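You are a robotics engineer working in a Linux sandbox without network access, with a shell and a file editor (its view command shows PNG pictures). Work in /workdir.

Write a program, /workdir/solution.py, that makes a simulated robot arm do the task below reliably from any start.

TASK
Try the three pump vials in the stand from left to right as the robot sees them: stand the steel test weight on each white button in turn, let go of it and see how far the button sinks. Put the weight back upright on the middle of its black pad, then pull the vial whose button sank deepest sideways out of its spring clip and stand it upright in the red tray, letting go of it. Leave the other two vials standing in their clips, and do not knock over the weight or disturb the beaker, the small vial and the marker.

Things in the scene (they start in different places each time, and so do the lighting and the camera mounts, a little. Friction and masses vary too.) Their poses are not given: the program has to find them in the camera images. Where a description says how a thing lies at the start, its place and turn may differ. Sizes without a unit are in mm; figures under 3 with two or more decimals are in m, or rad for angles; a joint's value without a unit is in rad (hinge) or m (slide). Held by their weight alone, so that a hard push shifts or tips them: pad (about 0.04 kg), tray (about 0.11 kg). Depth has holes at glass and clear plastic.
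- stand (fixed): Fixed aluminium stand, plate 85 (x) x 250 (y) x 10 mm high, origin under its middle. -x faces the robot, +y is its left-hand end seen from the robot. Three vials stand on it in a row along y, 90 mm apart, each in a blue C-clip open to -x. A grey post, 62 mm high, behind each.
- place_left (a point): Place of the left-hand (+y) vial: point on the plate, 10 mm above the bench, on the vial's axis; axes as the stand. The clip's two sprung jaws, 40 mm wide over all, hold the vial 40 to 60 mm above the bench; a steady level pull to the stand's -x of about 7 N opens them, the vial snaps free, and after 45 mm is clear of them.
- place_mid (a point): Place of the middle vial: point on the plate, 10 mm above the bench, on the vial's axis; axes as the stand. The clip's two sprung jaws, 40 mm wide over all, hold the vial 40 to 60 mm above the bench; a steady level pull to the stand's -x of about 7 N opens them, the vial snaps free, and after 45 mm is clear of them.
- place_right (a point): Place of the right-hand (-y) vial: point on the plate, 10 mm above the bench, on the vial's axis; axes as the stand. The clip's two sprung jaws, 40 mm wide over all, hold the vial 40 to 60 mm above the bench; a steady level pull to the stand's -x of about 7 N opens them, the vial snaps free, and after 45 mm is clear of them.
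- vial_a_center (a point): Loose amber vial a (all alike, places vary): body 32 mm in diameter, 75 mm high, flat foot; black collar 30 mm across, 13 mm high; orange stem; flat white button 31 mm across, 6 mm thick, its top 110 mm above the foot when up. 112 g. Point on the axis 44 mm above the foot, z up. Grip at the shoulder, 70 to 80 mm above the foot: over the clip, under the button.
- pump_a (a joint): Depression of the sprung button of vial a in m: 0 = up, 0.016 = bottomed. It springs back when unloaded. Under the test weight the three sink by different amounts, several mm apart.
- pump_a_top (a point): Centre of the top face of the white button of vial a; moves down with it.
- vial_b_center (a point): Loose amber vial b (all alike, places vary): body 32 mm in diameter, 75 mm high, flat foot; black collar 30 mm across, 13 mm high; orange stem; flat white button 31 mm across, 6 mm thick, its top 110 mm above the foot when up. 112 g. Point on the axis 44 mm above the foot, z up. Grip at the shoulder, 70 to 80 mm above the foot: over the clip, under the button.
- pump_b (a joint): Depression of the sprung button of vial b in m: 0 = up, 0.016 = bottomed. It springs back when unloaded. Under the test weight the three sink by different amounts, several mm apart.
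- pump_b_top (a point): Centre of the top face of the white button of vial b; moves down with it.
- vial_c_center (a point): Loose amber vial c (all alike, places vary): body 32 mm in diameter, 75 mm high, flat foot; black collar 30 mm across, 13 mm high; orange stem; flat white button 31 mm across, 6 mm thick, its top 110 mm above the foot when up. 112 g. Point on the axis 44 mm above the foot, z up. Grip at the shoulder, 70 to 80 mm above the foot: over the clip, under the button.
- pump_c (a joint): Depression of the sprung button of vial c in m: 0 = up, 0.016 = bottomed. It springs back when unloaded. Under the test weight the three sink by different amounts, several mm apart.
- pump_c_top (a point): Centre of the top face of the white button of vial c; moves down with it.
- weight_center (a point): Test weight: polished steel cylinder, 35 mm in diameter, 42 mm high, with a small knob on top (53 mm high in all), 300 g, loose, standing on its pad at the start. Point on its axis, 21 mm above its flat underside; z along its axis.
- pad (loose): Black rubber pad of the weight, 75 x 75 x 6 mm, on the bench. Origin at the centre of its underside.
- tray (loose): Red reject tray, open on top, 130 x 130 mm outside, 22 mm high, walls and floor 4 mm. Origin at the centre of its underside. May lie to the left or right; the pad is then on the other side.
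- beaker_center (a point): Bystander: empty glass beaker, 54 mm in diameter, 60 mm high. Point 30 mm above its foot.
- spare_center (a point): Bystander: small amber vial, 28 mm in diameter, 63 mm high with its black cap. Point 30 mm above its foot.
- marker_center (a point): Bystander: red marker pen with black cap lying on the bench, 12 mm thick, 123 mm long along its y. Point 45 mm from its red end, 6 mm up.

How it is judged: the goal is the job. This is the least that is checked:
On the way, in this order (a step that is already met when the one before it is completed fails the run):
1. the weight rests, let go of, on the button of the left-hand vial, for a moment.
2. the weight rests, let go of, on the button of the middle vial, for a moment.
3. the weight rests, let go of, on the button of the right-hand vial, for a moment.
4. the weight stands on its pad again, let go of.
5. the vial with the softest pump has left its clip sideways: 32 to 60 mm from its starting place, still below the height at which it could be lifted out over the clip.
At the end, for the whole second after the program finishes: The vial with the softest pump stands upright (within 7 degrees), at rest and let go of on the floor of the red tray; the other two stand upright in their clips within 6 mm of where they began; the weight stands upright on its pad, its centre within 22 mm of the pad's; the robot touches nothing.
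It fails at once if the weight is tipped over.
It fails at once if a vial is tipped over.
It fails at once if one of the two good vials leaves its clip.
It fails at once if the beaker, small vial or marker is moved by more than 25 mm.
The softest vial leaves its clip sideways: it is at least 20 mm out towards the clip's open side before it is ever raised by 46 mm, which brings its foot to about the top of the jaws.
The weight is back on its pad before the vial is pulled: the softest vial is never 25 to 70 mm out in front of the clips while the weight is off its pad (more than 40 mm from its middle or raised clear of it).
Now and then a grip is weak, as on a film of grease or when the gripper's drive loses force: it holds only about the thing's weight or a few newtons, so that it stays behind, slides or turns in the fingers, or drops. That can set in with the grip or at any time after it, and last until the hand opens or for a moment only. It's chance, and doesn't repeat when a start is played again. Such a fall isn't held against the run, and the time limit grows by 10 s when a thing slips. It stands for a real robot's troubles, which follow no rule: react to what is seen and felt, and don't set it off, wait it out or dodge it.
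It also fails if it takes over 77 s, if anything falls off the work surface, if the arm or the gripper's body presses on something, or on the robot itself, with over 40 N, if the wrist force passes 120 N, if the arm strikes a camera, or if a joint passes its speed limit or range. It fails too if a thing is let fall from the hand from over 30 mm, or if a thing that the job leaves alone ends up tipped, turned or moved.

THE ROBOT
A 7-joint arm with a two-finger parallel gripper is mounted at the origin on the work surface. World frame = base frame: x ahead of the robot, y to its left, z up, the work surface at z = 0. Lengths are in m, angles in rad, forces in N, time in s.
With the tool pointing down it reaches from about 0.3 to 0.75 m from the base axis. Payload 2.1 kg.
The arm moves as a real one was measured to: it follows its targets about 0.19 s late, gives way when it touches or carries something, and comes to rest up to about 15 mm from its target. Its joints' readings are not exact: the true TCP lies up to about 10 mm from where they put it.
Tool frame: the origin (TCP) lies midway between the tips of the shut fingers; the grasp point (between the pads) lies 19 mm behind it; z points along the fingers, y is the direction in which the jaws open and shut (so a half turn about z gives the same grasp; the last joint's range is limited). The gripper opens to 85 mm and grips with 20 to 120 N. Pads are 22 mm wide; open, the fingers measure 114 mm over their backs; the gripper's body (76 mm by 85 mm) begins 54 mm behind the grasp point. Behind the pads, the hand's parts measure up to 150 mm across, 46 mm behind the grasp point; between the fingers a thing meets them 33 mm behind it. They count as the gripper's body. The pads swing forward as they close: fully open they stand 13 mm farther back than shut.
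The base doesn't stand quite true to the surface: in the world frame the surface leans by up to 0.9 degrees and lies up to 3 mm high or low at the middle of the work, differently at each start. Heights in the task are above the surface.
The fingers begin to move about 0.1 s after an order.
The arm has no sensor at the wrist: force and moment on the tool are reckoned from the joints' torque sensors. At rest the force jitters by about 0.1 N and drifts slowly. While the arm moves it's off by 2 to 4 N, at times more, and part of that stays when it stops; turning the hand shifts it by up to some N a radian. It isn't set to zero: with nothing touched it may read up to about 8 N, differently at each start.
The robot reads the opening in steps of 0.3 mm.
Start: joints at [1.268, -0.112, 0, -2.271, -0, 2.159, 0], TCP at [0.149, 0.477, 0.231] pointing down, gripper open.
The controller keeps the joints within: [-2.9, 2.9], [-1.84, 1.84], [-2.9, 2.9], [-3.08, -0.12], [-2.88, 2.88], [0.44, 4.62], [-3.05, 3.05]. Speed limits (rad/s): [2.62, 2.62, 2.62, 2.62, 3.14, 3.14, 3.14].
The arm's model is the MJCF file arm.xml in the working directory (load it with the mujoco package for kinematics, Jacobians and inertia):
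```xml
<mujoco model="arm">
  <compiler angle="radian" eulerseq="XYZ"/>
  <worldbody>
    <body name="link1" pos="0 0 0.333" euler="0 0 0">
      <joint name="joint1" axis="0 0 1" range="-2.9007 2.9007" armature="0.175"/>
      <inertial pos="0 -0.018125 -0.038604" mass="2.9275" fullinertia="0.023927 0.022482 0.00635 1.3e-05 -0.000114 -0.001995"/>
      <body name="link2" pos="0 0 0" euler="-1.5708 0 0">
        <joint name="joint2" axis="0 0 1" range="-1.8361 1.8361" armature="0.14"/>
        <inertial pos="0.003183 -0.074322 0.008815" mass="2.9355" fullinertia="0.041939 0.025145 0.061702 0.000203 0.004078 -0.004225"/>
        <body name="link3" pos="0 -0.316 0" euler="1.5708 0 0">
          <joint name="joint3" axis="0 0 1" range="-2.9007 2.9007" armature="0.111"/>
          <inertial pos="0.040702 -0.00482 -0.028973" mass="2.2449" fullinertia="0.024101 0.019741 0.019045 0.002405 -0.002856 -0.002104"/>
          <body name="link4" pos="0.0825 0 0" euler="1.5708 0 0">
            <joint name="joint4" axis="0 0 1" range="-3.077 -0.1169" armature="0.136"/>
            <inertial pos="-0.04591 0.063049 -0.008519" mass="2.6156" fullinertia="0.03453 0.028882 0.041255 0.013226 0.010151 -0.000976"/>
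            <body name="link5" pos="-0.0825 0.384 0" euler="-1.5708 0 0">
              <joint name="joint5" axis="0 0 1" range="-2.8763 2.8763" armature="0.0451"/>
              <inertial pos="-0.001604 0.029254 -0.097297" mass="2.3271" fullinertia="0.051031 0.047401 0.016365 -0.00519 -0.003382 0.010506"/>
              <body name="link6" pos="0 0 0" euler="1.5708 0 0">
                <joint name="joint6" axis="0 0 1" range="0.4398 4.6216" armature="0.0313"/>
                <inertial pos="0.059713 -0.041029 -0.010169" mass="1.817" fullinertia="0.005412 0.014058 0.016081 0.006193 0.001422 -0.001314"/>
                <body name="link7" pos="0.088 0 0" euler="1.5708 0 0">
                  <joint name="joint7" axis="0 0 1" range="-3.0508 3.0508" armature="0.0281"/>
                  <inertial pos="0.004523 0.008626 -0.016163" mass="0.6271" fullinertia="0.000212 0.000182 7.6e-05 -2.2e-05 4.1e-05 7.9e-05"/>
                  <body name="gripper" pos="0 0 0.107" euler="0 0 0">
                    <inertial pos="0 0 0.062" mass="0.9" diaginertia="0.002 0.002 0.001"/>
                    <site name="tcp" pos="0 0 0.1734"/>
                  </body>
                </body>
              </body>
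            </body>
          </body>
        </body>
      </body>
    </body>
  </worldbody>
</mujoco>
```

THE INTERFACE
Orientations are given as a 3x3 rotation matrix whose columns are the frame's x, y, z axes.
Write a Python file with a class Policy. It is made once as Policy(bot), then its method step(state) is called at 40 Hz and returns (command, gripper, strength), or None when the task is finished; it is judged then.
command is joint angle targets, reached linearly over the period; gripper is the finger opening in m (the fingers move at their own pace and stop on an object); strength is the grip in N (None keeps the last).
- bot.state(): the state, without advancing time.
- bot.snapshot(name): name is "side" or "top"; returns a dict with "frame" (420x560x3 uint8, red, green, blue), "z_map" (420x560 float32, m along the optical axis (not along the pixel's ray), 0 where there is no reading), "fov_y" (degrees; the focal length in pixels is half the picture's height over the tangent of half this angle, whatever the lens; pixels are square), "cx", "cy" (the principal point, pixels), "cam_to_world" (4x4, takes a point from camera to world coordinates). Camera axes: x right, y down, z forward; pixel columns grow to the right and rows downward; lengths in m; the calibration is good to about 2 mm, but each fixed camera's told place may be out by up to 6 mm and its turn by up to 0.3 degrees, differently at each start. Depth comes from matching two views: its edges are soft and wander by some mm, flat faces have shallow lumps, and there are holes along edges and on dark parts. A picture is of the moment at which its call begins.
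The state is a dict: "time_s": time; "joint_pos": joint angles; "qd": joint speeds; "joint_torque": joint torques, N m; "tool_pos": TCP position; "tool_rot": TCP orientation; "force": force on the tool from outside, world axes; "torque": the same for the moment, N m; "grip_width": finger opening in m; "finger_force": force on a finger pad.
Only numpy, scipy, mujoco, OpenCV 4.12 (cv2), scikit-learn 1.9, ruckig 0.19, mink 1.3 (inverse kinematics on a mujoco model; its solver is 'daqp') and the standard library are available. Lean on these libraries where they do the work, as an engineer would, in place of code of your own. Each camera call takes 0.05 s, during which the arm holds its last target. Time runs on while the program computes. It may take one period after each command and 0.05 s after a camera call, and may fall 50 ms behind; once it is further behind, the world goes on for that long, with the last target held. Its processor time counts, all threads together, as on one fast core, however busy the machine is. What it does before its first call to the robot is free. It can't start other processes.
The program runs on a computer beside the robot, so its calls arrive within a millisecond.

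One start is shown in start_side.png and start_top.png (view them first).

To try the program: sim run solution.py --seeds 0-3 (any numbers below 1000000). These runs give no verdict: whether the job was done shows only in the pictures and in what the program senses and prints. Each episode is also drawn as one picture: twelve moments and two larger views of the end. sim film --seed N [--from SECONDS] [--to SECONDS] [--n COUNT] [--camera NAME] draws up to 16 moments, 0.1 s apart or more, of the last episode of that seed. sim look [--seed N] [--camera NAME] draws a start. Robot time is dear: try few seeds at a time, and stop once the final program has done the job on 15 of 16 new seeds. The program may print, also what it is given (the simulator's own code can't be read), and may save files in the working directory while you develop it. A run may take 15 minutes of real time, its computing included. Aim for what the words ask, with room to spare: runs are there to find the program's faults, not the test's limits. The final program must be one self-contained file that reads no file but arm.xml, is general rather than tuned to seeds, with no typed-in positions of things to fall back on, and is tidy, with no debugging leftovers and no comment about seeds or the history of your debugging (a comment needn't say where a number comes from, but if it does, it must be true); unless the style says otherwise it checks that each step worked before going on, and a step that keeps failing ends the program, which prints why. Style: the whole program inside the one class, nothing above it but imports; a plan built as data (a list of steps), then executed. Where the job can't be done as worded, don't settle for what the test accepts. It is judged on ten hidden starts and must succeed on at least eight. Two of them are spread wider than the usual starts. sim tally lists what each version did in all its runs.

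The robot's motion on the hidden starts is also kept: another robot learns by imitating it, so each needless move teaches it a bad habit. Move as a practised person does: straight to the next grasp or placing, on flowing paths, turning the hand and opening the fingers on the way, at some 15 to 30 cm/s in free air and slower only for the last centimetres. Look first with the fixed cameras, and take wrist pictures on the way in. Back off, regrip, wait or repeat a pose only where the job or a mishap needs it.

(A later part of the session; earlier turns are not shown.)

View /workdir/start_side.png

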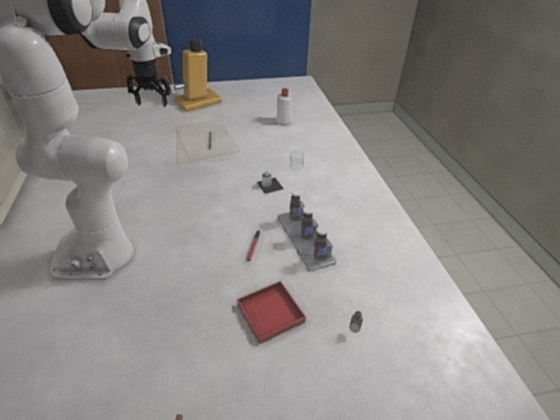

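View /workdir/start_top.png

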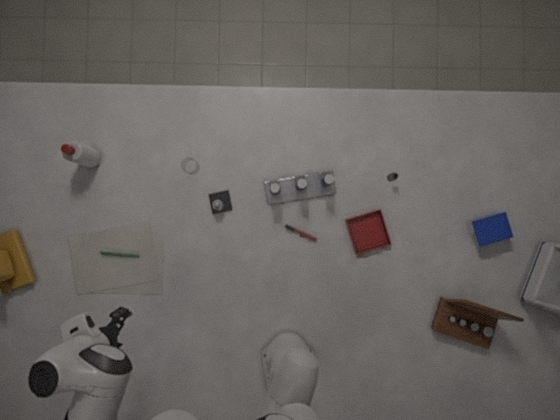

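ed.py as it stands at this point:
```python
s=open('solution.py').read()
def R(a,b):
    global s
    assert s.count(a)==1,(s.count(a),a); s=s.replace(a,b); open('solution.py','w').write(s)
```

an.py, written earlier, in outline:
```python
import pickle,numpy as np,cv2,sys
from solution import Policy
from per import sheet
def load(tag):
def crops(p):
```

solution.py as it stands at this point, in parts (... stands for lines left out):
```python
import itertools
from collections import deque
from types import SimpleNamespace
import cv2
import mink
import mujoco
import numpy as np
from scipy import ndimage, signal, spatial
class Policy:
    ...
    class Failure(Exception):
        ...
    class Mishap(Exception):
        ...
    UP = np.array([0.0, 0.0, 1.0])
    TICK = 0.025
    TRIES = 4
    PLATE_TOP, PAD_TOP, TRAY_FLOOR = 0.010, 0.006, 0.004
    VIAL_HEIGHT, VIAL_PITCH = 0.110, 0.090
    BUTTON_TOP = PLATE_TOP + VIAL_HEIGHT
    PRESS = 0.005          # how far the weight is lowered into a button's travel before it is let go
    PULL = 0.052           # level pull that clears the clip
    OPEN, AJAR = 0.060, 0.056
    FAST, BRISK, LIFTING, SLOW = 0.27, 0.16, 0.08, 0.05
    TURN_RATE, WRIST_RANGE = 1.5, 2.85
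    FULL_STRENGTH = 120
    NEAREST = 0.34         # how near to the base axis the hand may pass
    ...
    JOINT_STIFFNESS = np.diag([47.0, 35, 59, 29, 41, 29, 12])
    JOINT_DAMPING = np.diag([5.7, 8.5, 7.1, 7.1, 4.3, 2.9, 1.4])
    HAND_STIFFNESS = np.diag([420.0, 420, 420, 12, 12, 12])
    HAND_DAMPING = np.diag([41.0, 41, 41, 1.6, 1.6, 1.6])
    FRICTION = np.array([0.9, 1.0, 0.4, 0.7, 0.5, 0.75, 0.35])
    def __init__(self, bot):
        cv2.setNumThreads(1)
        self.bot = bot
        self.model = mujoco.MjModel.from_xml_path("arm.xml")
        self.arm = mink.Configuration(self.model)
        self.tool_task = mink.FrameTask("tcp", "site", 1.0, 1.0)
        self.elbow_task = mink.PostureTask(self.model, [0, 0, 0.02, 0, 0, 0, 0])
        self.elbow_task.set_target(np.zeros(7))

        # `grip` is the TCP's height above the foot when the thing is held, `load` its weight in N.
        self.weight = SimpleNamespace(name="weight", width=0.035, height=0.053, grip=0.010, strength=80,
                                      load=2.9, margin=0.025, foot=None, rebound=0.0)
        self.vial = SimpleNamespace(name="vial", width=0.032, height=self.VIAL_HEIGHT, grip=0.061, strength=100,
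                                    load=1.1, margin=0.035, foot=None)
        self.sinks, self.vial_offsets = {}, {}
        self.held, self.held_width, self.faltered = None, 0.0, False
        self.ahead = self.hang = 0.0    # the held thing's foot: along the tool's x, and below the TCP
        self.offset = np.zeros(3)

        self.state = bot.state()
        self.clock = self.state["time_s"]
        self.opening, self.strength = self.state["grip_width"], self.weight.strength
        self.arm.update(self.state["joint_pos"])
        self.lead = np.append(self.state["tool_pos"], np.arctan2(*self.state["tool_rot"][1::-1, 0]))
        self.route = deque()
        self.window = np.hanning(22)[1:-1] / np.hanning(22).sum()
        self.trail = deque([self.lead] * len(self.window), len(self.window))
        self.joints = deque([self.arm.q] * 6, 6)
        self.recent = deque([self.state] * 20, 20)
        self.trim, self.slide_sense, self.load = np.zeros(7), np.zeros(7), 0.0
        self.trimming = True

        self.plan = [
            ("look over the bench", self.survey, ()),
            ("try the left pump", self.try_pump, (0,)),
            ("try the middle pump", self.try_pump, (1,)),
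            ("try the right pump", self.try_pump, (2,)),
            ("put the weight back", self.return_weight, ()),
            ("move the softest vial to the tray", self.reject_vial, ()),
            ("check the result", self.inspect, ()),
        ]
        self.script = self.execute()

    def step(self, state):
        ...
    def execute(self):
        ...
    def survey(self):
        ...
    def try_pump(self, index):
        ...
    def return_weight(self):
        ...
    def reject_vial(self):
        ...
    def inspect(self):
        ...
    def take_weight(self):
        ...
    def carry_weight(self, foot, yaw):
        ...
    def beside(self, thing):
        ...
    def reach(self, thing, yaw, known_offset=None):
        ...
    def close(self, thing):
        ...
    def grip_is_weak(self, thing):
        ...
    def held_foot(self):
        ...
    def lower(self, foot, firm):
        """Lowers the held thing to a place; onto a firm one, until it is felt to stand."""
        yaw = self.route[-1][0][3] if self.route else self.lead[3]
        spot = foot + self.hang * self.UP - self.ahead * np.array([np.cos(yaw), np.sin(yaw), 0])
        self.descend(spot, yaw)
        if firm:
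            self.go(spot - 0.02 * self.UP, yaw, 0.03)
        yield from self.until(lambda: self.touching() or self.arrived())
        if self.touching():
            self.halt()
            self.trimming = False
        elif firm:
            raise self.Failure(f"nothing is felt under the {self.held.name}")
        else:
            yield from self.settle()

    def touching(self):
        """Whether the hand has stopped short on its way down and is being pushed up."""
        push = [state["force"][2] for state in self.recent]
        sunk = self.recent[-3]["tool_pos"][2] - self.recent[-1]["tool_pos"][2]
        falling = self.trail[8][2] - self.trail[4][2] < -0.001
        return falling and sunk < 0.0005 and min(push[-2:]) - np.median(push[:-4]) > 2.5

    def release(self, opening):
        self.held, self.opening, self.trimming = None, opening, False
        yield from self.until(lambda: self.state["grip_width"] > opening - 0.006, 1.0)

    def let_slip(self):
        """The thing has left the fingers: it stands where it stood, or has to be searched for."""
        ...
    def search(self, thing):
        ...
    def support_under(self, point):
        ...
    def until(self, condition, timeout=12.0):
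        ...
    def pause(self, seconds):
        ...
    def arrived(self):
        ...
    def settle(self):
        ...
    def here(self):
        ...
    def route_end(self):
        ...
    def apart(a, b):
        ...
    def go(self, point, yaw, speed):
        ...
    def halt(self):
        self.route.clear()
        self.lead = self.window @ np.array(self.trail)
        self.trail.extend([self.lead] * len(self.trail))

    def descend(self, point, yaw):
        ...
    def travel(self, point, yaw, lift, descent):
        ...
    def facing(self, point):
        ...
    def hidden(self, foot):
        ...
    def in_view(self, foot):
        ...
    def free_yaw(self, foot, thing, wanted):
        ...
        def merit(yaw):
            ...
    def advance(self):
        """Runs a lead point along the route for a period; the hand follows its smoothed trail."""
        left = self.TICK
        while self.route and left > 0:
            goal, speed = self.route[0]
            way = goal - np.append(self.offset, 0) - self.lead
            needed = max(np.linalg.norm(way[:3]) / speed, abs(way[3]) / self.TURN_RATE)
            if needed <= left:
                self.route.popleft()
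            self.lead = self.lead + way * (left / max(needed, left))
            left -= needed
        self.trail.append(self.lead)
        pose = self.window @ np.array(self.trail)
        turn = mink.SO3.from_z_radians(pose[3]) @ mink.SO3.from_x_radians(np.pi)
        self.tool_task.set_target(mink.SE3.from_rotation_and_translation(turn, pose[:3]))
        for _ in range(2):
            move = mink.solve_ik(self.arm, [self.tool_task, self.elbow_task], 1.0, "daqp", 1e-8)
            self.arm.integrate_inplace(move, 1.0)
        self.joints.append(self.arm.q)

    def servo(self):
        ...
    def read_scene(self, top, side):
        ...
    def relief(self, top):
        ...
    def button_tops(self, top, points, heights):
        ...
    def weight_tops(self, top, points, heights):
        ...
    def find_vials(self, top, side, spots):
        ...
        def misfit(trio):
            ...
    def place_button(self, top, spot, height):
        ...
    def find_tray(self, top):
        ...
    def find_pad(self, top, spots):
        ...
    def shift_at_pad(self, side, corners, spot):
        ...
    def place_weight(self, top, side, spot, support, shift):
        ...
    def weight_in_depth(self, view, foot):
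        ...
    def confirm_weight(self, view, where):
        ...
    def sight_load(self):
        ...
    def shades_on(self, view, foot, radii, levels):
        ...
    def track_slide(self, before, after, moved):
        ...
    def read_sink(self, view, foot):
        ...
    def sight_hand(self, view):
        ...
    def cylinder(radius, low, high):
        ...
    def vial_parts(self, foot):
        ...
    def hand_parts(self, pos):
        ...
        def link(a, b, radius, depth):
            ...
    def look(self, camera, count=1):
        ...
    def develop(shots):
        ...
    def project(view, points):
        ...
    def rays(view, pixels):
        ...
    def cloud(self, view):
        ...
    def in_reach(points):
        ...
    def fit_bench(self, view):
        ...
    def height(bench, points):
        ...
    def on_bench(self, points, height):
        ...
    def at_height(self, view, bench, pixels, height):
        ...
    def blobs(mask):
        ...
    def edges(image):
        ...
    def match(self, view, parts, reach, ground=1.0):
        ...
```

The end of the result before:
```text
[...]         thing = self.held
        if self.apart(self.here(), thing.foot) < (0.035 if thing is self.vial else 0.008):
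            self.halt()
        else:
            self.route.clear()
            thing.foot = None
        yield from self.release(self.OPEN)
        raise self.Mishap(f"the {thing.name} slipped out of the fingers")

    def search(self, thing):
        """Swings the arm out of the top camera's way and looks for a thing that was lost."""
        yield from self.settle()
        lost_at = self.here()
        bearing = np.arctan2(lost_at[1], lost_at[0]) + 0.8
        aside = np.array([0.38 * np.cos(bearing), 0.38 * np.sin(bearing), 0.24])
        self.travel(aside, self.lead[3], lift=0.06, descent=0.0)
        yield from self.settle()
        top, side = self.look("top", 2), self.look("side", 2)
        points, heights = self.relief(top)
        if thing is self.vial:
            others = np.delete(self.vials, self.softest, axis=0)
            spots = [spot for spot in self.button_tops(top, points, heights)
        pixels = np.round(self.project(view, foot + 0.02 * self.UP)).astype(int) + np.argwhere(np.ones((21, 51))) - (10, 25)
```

```bash
cd /workdir; python - <<'E'
from ed import R
R('''            self.go(spot - 0.02 * self.UP, yaw, 0.03)''','''            self.go(spot - self.OVERREACH * self.UP, yaw, 0.03)''')
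R('''        elif firm:
            raise self.Failure(f"nothing is felt under the {self.held.name}")
        else:
''','''        elif not firm:
''')
R("    PULL = 0.052 ","    OVERREACH = 0.012      # how far below its expected height a firm support is felt for\n    PULL = 0.052 ")
R('''        self.softest = max(self.sinks, key=self.sinks.get)
        self.vial.foot = self.vials[self.softest]
        self.obstacles = self.obstacles[self.apart(self.obstacles, self.vial.foot) > 0.024]
''','''
    def choose_softest(self):
        self.softest = max(self.sinks, key=self.sinks.get)
        self.vial.foot = self.vials[self.softest]
        self.obstacles = self.obstacles[self.apart(self.obstacles, self.vial.foot) > 0.024]
        print(f"Vial {self.softest + 1} from the left is the softest.")
        yield
''')
R('''            ("move the softest vial to the tray",''','''            ("choose the softest vial", self.choose_softest, ()),
            ("move it to the tray",''')
R('''        pixels = np.round(self.project(view, foot + 0.02 * self.UP)).astype(int) + np.argwhere(np.ones((21, 51))) - (10, 25)
        pixels = np.clip(pixels, 0, np.array(view.depth.shape[::-1]) - 1)
''','''        window = np.argwhere(np.ones((21, 51))) - (10, 25)
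        pixels = self.in_frame(view, self.project(view, foot + 0.02 * self.UP) + window)
''')
R("np.clip(np.round(self.project(view, skin)).astype(int), 0, np.array(view.depth.shape[::-1]) - 1).T","self.in_frame(view, self.project(view, skin)).T")
R('''    @staticmethod
    def rays(''','''    @staticmethod
    def in_frame(view, pixels):
        return np.clip(np.round(pixels).astype(int), 0, np.array(view.depth.shape[::-1]) - 1)

    @staticmethod
    def rays(''')
R('''        # `grip` is the TCP's height above the foot when the thing is held, `load` its weight in N.
''','''        # `grip`: the TCP's height above the foot when held; `load`: weight in N; `margin`: room kept under it
        # on the way; `rebound`: how far the button it stands on will follow it up.
''')
E
python fake.py 2 | tail -3; sim run solution.py --seeds 100-107 | tee log1.txt | grep -v -e drawn -e printed; sim tally | tail -2
```

```text
Stopped, could not try the left pump: the side camera does not show the hand
2 T 3.6 zmin 0.089 qd [0.8 0.6 0.  0.6 0.  0.2 0.8]
seed 100: ran (30.34 s, 0.07 s of it while the program computed)
  peaks (forces smoothed over 0.04 s; joint_speed as a share of its limit): {'wrist_N': 13.91, 'joint_speed': 0.59}
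    Button 1 sank 11.0 mm.
    Button 2 sank 3.4 mm.
    Button 3 sank 6.7 mm.
    Vial 1 from the left is the softest.
    24.4 s, move it to the tray: the grip on the vial gave way
    Done.
seed 101: ran (26.72 s, 0.07 s of it while the program computed)
  peaks (forces smoothed over 0.04 s; joint_speed as a share of its limit): {'wrist_N': 11.28, 'joint_speed': 0.3}
    Button 1 sank 5.4 mm.
    Button 2 sank 9.2 mm.
    Button 3 sank 1.0 mm.
    Vial 2 from the left is the softest.
    Done.
seed 102: ran (28.02 s, 0.07 s of it while the program computed)
  peaks (forces smoothed over 0.04 s; joint_speed as a share of its limit): {'wrist_N': 14.74, 'joint_speed': 0.35}
    Button 1 sank 5.2 mm.
    Button 2 sank 2.4 mm.
    Button 3 sank 9.2 mm.
    Vial 3 from the left is the softest.
    Done.
seed 103: ran (35.8 s, 0.07 s of it while the program computed)
  peaks (forces smoothed over 0.04 s; joint_speed as a share of its limit): {'wrist_N': 13.98, 'joint_speed': 0.43}
    Button 1 sank 2.5 mm.
    12.9 s, try the middle pump: the weight slipped as it was lifted
    Button 2 sank 8.8 mm.
    Button 3 sank 4.8 mm.
    Vial 2 from the left is the softest.
    Done.
seed 104: ran (29.89 s, 0.07 s of it while the program computed)
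  peaks (forces smoothed over 0.04 s; joint_speed as a share of its limit): {'wrist_N': 11.4, 'joint_speed': 0.46}
    Button 1 sank 5.4 mm.
    Button 2 sank 2.6 mm.
    Button 3 sank 10.1 mm.
    Vial 3 from the left is the softest.
    Done.
seed 105: ran (32.05 s, 0.07 s of it while the program computed)
  peaks (forces smoothed over 0.04 s; joint_speed as a share of its limit): {'wrist_N': 11.58, 'joint_speed': 0.41}
    Button 1 sank 10.6 mm.
    Button 2 sank 6.3 mm.
    14.0 s, try the right pump: the weight slipped as it was lifted
    Button 3 sank 3.5 mm.
    Vial 1 from the left is the softest.
    25.0 s, move it to the tray: the grip on the vial gave way
    Done.
seed 106: ran (28.25 s, 0.07 s of it while the program computed)
  peaks (forces smoothed over 0.04 s; joint_speed as a share of its limit): {'wrist_N': 12.99, 'joint_speed': 0.31}
    Button 1 sank 8.3 mm.
    Button 2 sank 4.8 mm.
    Button 3 sank 11.2 mm.
    Vial 3 from the left is the softest.
    Done.
seed 107: ran (30.81 s, 0.06 s of it while the program computed)
  peaks (forces smoothed over 0.04 s; joint_speed as a share of its limit): {'wrist_N': 12.17, 'joint_speed': 0.36}
    Button 1 sank 2.4 mm.
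    Button 2 sank 9.5 mm.
    Button 3 sank 4.7 mm.
    Vial 2 from the left is the softest.
    22.8 s, move it to the tray: the grip on the vial gave way
    24.1 s, move it to the tray: the grip on the vial gave way
    Done.
8 run
version 9, dev.py: 8 runs, on seeds 20-27; peak wrist force 15 N, highest fall 2 mm, largest shift of a thing to be left alone 1 mm
version 10, solution.py as it stands: 8 runs, on seeds 100-107; peak wrist force 15 N, highest fall 1 mm, largest shift of a thing to be left alone 1 mm
```

```bash
cd /workdir; rm data/r*.pkl; cat solution.py devtail.py > dev.py; sim run dev.py --seeds 103,105,107 | tee log.txt | grep -v -e drawn -e lowered -e 'on button' -e peaks; python - <<'E'
from an import *
import glob
for f in sorted(glob.glob('data/r*.pkl')):
    p=load(f[6:-4]);L=p.log[:-1];print(f)
    for i in range(1,len(L)):
        if L[i][1][1]==0 and L[i-1][1][1]>0: print('  %.1f'%L[i][0]['time_s'],[int(l[0]['finger_force']) for l in L[i+7:i+42]])
E
```

```text
seed 103: ran (22.67 s, 0.12 s of it while the program computed)
  printed:
    Button 1 sank 2.5 mm.
    Button 2 sank 9.0 mm.
    16.2 s, try the right pump: the button's edge is not seen
    18.6 s, try the right pump: the fingers did not close on the weight
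    Stopped, could not try the right pump: the weight is nowhere seen standing upright
    tag 89953 26
seed 105: ran (29.1 s, 0.05 s of it while the program computed)
  printed:
    Button 1 sank 10.6 mm.
       8.9 track 0.004
    Button 2 sank 5.6 mm.
       12.8 load ahead 0.4 dz -5.0
       13.0 load ahead 1.3 dz -7.0
    13.0 s: the weight has slid 7 mm in the fingers
    Button 3 sank 3.0 mm.
       19.1 on pad [-0.7 -6.3 -2.2]
    Vial 1 from the left is the softest.
       22.5 vial close moved [0.5 0.1 0.3] [-0.2  0.  62.2]
       27.6 inspect [ 1.5 -0.4] q 0.62
    Done.
    tag 7950 32
    low finger force 24
seed 107: ran (27.88 s, 0.06 s of it while the program computed)
  printed:
    Button 1 sank 2.6 mm.
    Button 2 sank 9.6 mm.
    Button 3 sank 4.7 mm.
       18.5 on pad [-0.1 -0.8 -1.9]
    Vial 2 from the left is the softest.
       21.6 vial close moved [0.3 1.1 0.5] [-0.1  1.2 62.3]
       26.4 inspect [2.9 1.1] q 0.62
    Done.
    tag 11157 30
3 run
data/r11157.pkl
  2.9 [0, 0, 0, 0, 3, 79, 79, 79, 80, 80, 80, 80, 80, 80, 80, 80, 79, 79, 79, 79, 79, 79, 79, 79, 79, 79, 79, 79, 79, 79, 79, 79, 79, 79, 79]
  7.6 [0, 0, 0, 2, 80, 79, 79, 79, 79, 79, 79, 79, 79, 79, 79, 79, 79, 79, 79, 79, 79, 79, 79, 79, 79, 79, 79, 79, 79, 79, 79, 79, 79, 79, 79]
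  11.7 [0, 0, 0, 1, 80, 79, 79, 79, 79, 79, 79, 79, 79, 79, 79, 79, 79, 79, 79, 79, 79, 79, 79, 79, 79, 79, 79, 79, 79, 79, 79, 79, 79, 79, 79]
  15.3 [0, 0, 0, 0, 79, 79, 79, 79, 79, 79, 79, 79, 79, 79, 79, 79, 79, 79, 79, 79, 79, 79, 79, 79, 79, 79, 79, 79, 79, 79, 79, 79, 79, 79, 79]
  21.2 [0, 0, 0, 0, 0, 1, 78, 98, 98, 99, 99, 99, 99, 99, 99, 99, 99, 99, 99, 99, 99, 99, 99, 99, 99, 98, 98, 98, 98, 98, 98, 98, 98, 98, 98]
data/r7950.pkl
  3.0 [0, 0, 0, 5, 1, 79, 79, 80, 80, 80, 80, 80, 80, 80, 80, 80, 80, 79, 79, 79, 79, 79, 79, 79, 79, 79, 79, 79, 79, 79, 79, 79, 79, 79, 79]
  8.1 [0, 0, 0, 0, 79, 79, 79, 79, 79, 79, 79, 79, 62, 34, 26, 23, 22, 22, 22, 22, 22, 22, 22, 21, 21, 123, 119, 119, 119, 119, 119, 119, 119, 119, 119]
  11.9 [0, 0, 0, 1, 80, 80, 80, 80, 80, 80, 80, 80, 62, 26, 12, 8, 7, 7, 7, 7, 6, 48, 119, 119, 119, 119, 119, 119, 119, 119, 119, 119, 119, 119, 119]
  15.7 [0, 0, 0, 0, 80, 79, 79, 79, 79, 79, 79, 79, 79, 79, 79, 79, 79, 79, 79, 79, 79, 79, 79, 79, 79, 79, 79, 79, 79, 79, 79, 79, 79, 79, 79]
  22.1 [0, 0, 0, 0, 0, 1, 77, 98, 98, 99, 99, 99, 99, 99, 99, 99, 99, 99, 99, 99, 99, 99, 99, 99, 99, 99, 99, 99, 98, 98, 98, 98, 98, 98, 98]
data/r89953.pkl
  4.8 [0, 0, 0, 0, 0, 79, 79, 79, 79, 80, 80, 80, 80, 80, 80, 80, 79, 79, 79, 79, 79, 79, 79, 79, 79, 79, 79, 79, 79, 79, 79, 79, 79, 79, 79]
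  10.8 [0, 0, 0, 0, 79, 79, 79, 79, 79, 79, 79, 79, 79, 79, 79, 79, 79, 79, 79, 79, 79, 79, 79, 79, 79, 79, 79, 79, 79, 79, 79, 79, 79, 79, 79]
  14.5 [0, 0, 0, 1, 80, 79, 79, 79, 79, 79, 79, 79, 79, 79, 79, 79, 79, 79, 79, 79, 79, 79, 79, 79, 79, 79, 79, 79, 79, 79, 79, 79, 79, 79, 79]
  17.2 [0, 0, 0, 0, 0, 0, 0, 0, 0, 0, 0, 0, 0, 0, 0, 0, 0, 0, 0, 0, 0, 0, 0, 0, 0, 0, 0, 0, 0, 0, 0, 0, 0, 0, 0]
```

```bash
cd /workdir; sed -n 1,22p log.txt; python an.py 89953 | cut -c1-110; sim film --seed 103 --from 14.4 --to 17.4 --n 16
```

View /workdir/o.png

View /workdir/o2.png

```text
seed 103: ran (22.67 s, 0.12 s of it while the program computed)
  peaks (forces smoothed over 0.04 s; joint_speed as a share of its limit): {'wrist_N': 7.33, 'joint_speed': 0.3}
  printed:
       9.1 lowered [0.6 0.6 2.9]
       9.9 on button [ 0.1  0.2 -3.6]
    Button 1 sank 2.5 mm.
       12.9 lowered [0.  0.2 1.3]
       13.8 on button [-0.1 -0.5 -2.7]
    Button 2 sank 9.0 mm.
       15.7 lowered [ 2.  70.6 32.1]
    16.2 s, try the right pump: the button's edge is not seen
    18.6 s, try the right pump: the fingers did not close on the weight
    Stopped, could not try the right pump: the weight is nowhere seen standing upright
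    tag 89953 26
seed 105: ran (29.1 s, 0.05 s of it while the program computed)
  peaks (forces smoothed over 0.04 s; joint_speed as a share of its limit): {'wrist_N': 12.33, 'joint_speed': 0.41}
  printed:
       6.3 lowered [-0.2 -0.3  1.8]
       7.2 on button [ 1.7  4.8 -1.4]
    Button 1 sank 10.6 mm.
       8.9 track 0.004
       10.3 lowered [0.2 0.  1.6]
0.00 ['survey', 'main'] [0. 0. 0.] [149.5 477.6 232.1] 0.08552599999999999 0.0
0.05 ['survey', 'main'] [0. 0. 0.] [149.5 477.6 232.1] 0.08552599999999999 0.0
0.10 ['survey', 'main'] [0. 0. 0.] [149.5 477.6 232.1] 0.08552599999999999 0.0
0.15 ['survey', 'main'] [0. 0. 0.] [149.5 477.6 232.1] 0.08552599999999999 0.0
3.52 ['<genexpr>', 'reach'] [0. 0. 0.] [ 381.4 -248.6  101.5] 0.059982999999999995 0.0
5.15 ['carry_weight', 'try_pump'] [-7.4  7.8  4.8] [ 391.4 -342.7   14.7] 0.033291999999999995 79.632893800735
5.67 ['sight_load', 'sight_load'] [-7.4  7.8  4.8] [ 392.9 -341.5   26.5] 0.033291999999999995 79.685754776000
7.62 ['sight_load', 'sight_load'] [-6.8  9.2  5.9] [565.4  93.1 156.8] 0.033291999999999995 79.55252408981323
9.65 ['try_pump', 'main'] [-11.6   7.8   3.6] [599.3 175.2 124.4] 0.055964999999999994 0.0
9.70 ['try_pump', 'main'] [-11.6   7.8   3.6] [599.3 175.2 124.2] 0.055964999999999994 0.0
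9.97 ['try_pump', 'main'] [-11.6   7.8   3.6] [599.3 175.2 124.1] 0.055964999999999994 0.0
10.03 ['try_pump', 'main'] [-11.6   7.8   3.6] [599.3 175.2 124.1] 0.055964999999999994 0.0
11.10 ['carry_weight', 'try_pump'] [-11.6   7.8   3.6] [600.7 175.1 129. ] 0.033291999999999995 79.26576018333
11.57 ['sight_load', 'sight_load'] [-11.6   7.8   3.6] [599.7 174.8 140.2] 0.033291999999999995 79.55016016960
13.50 ['try_pump', 'main'] [-12.5   9.4   2.5] [599.4  85.5 127.6] 0.055964999999999994 0.0
13.55 ['try_pump', 'main'] [-12.5   9.4   2.5] [599.4  85.5 127.4] 0.055964999999999994 0.0
13.80 ['try_pump', 'main'] [-12.5   9.4   2.5] [599.3  85.4 127.1] 0.055964999999999994 0.0
13.85 ['try_pump', 'main'] [-12.5   9.4   2.5] [599.3  85.4 127.1] 0.055964999999999994 0.0
14.82 ['carry_weight', 'try_pump'] [-12.5   9.4   2.5] [599.8  83.7 123.2] 0.033005 79.95008826255798
15.38 ['sight_load', 'sight_load'] [-12.5   9.4   2.5] [599.9  83.7 140.3] 0.033005 79.92201089859009
16.23 ['try_pump', 'main'] [-11.7   9.    3.4] [600.3  38.8 159.5] 0.055964999999999994 0.0
16.27 ['try_pump', 'main'] [-11.7   9.    3.4] [600.1  38.9 159.4] 0.055964999999999994 0.0
21.12 ['search', 'take_weight'] [-11.7   9.    3.4] [240.2 294.5 236.3] 0.059982999999999995 0.0
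21.18 ['search', 'take_weight'] [-11.7   9.    3.4] [239.9 294.7 236.4] 0.059982999999999995 0.0
21.23 ['search', 'take_weight'] [-11.7   9.    3.4] [239.8 294.8 236.4] 0.059982999999999995 0.0
21.27 ['search', 'take_weight'] [-11.7   9.    3.4] [239.8 294.8 236.4] 0.059982999999999995 0.0
picture: /workdir/pics/part_0_103.png
```

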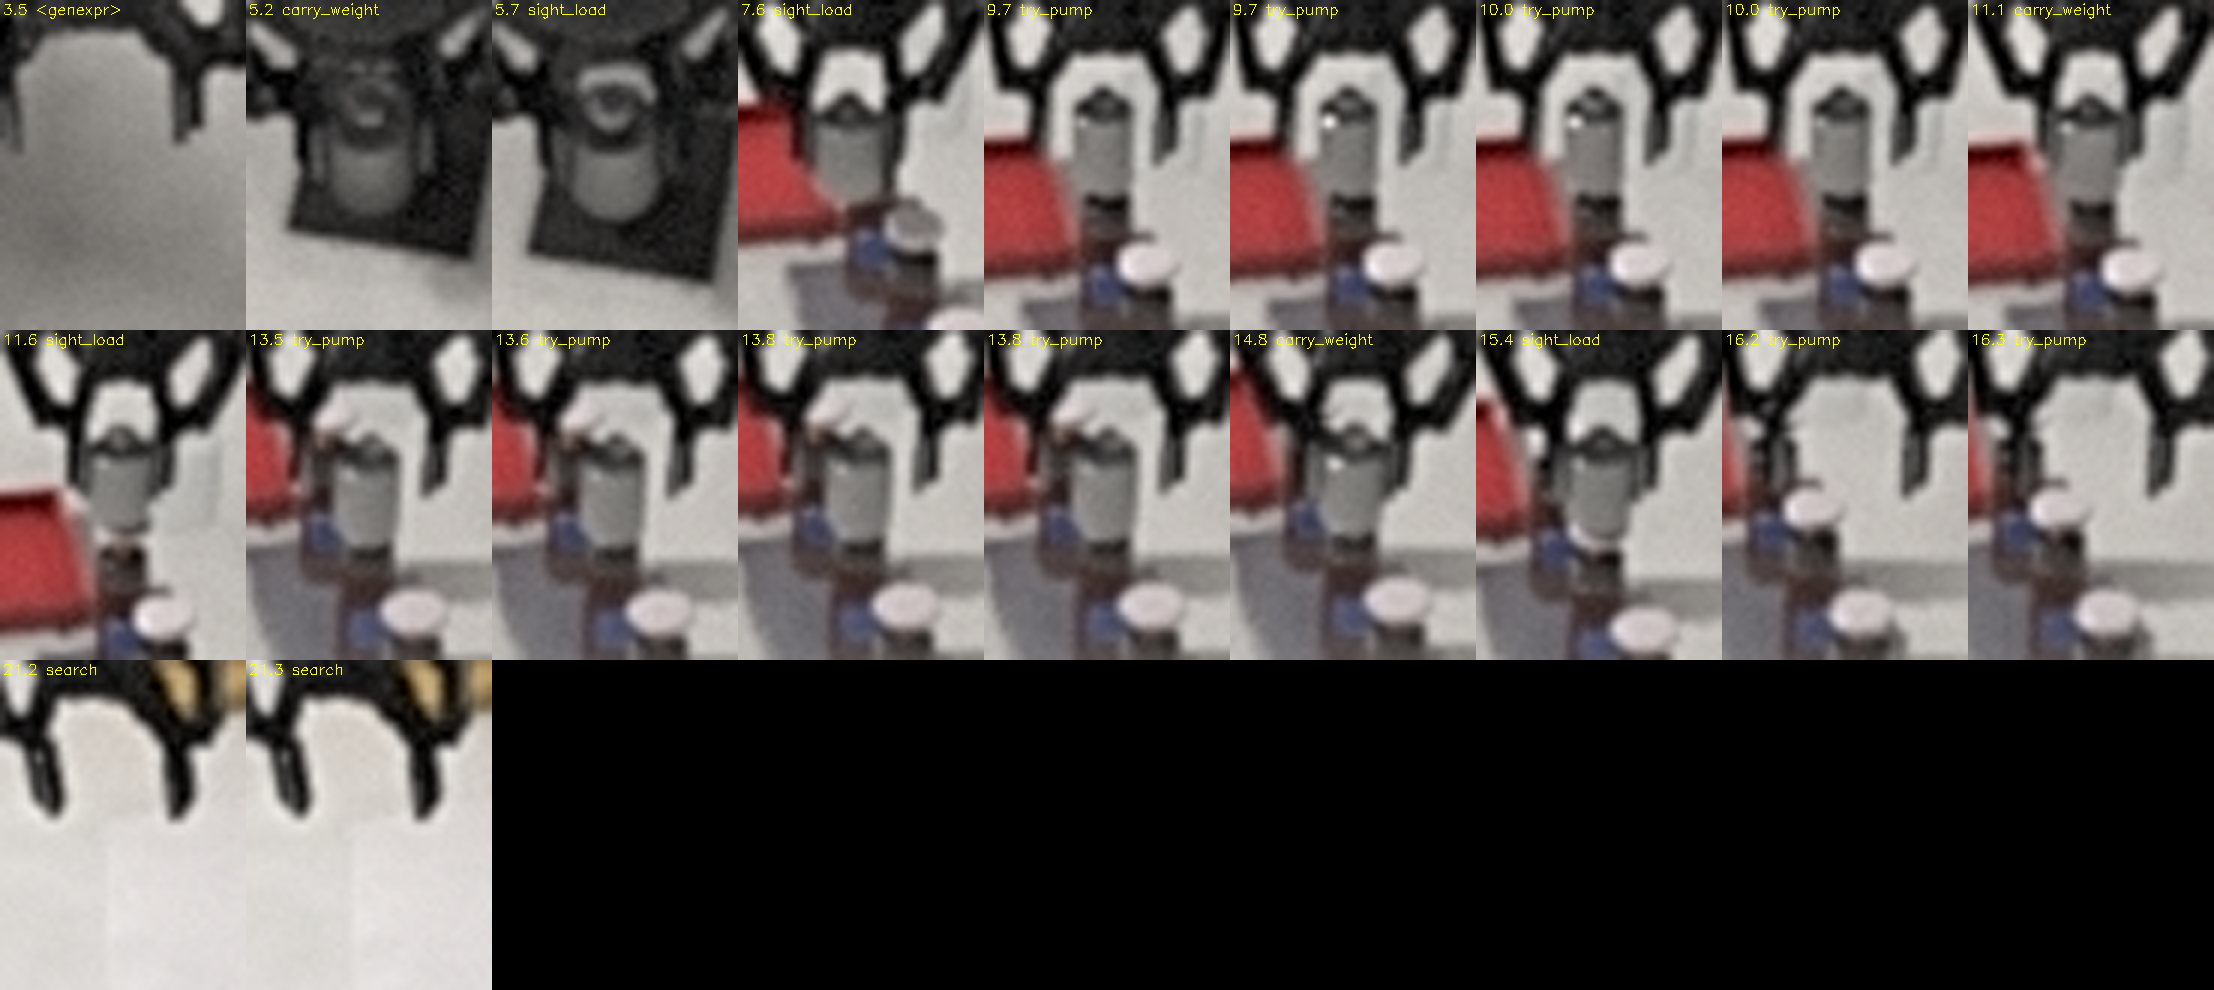

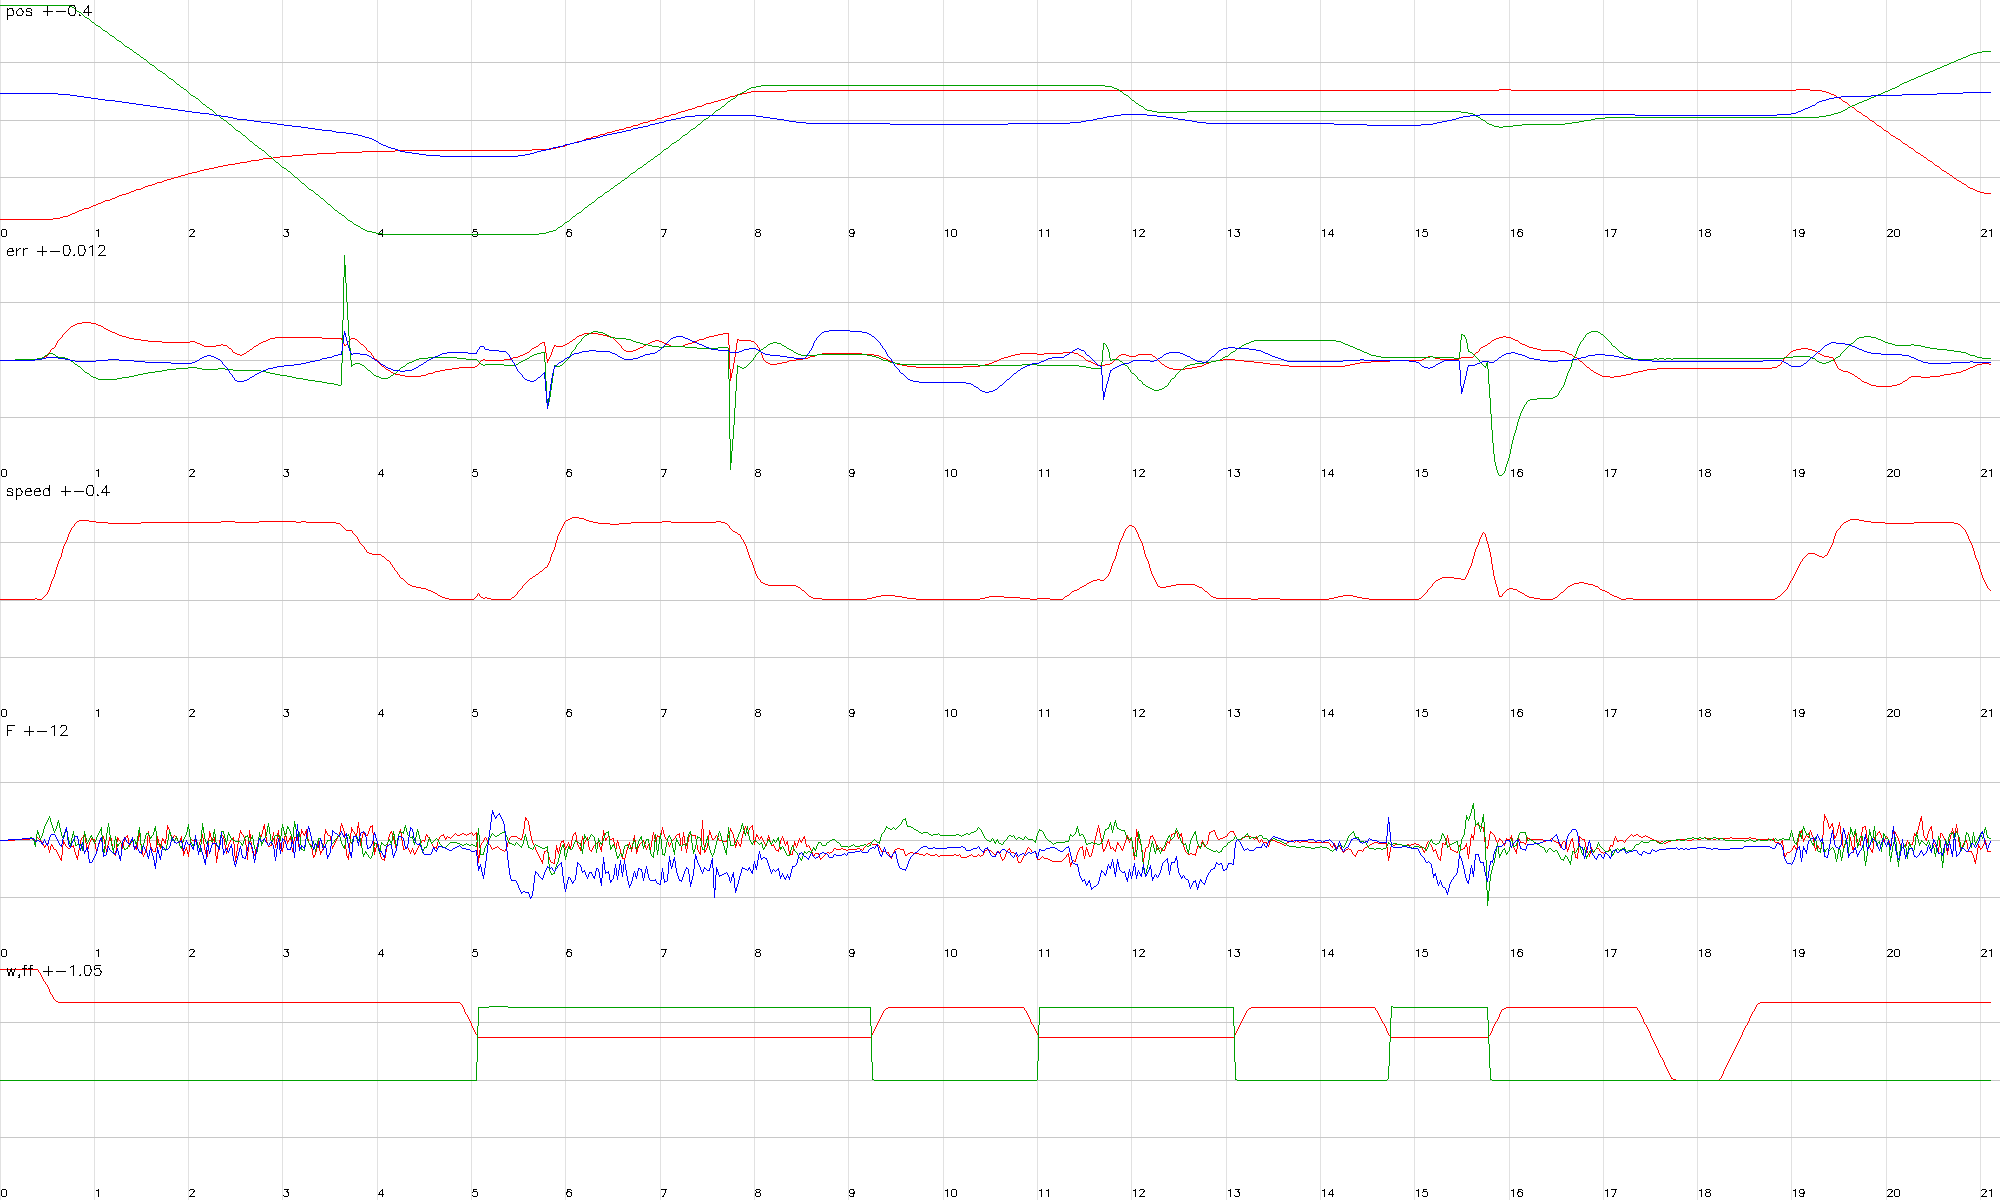

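```bash
cd /workdir; python - <<'E'
from ed import R
s=open('solution.py').read()
R(s[s.index("        yield from self.until(lambda: self.touching() or"):s.index("    def release(")],'''        yield from self.until(lambda: self.touching(spot) or self.arrived())
        if self.touching(spot):
            self.halt()
            self.trimming = False
        elif not firm:
            yield from self.settle()
        if self.apart(self.here(), spot) > 0.01:
            raise self.Failure(f"the {self.held.name} is not over its place")

    def touching(self, spot):
        """Whether the hand, straight above a spot, has stalled behind its descent and is being pushed up."""
        heights = [state["tool_pos"][2] for state in self.recent]
        push = [state["force"][2] for state in self.recent]
        return (self.apart(self.here(), spot) < 0.007
                and self.poses[0][2] - self.poses[3][2] > 0.001
                and abs(heights[-4] - heights[-1]) < 0.0007
                and heights[-1] - self.poses[0][2] > 0.0015
                and min(push[-2:]) - np.median(push[:-6]) > 3.0)

''')
R("deque([self.state] * 20, 20)","deque([self.state] * 28, 28)")
R("        self.joints = deque([self.arm.q] * 6, 6)\n","        self.poses, self.joints = deque([self.lead] * 5, 5), deque([self.arm.q] * 6, 6)\n")
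R("        self.joints.append(self.arm.q)\n","        self.poses.append(pose)\n        self.joints.append(self.arm.q)\n")
R("self.lead = self.window @ np.array(self.trail)\n        self.trail.extend","self.lead = self.poses[-1]\n        self.trail.extend")
E
cat > t10.py <<'E'
from an import *
import glob
for f in sorted(glob.glob('data/r*.pkl')):
    p=load(f[6:-4]);L=p.log[:-1];z=np.array([l[0]['tool_pos'][2] for l in L]);r=np.array([l[2] for l in L]);F=np.array([l[0]['force'][2] for l in L]);print(f)
    for i in range(28,len(L)):
        if L[i][0]['finger_force']<5 or L[i][1][1]>0 and L[i-1][1][1]>0: continue
        c=(r[i-5,2]-r[i-2,2],abs(z[i-3]-z[i]),z[i]-r[i-5,2],min(F[i-1:i+1])-np.median(F[i-27:i-5]));ok=[c[0]>.001,c[1]<.0007,c[2]>.0015,c[3]>3]
        if ok[0] and sum(ok)>=3: print('  %.2f z %.0f'%(L[i][0]['time_s'],z[i]*1e3),np.array(c)*[1e3,1e3,1e3,1],all(ok))
E
python t10.py
sed -i 's/def touching(s): .*/def touching(s,spot): return s.here()[2]<spot[2]-.001 and len(s.route)==1\n    def sight_hand(s,v): return True/' fake.py; python fake.py 2 | tail -3
```

```text
data/r11157.pkl
  4.66 z 163 [1.4 0.4 2.7 0.5] False
  4.68 z 163 [1.8 0.4 2.6 2.1] False
  25.16 z 70 [2.4 0.1 1.8 1.9] False
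  25.18 z 70 [2.4 0.  2.6 4.1] True
data/r7950.pkl
  5.05 z 165 [ 1.5  0.3  2.1 -0.7] False
  5.08 z 165 [ 1.9  0.3  2.1 -0.7] False
  18.80 z 24 [2.6 0.6 2.4 1.9] False
  18.82 z 24 [2.5 0.2 3.2 1.9] False
  18.85 z 24 [2.4 0.1 4.  5.8] True
data/r89953.pkl
Vial 1 from the left is the softest.
Done.
2 T 25.5 zmin 0.000 qd [0.8 0.6 0.  0.6 0.  0.4 1.2]
```

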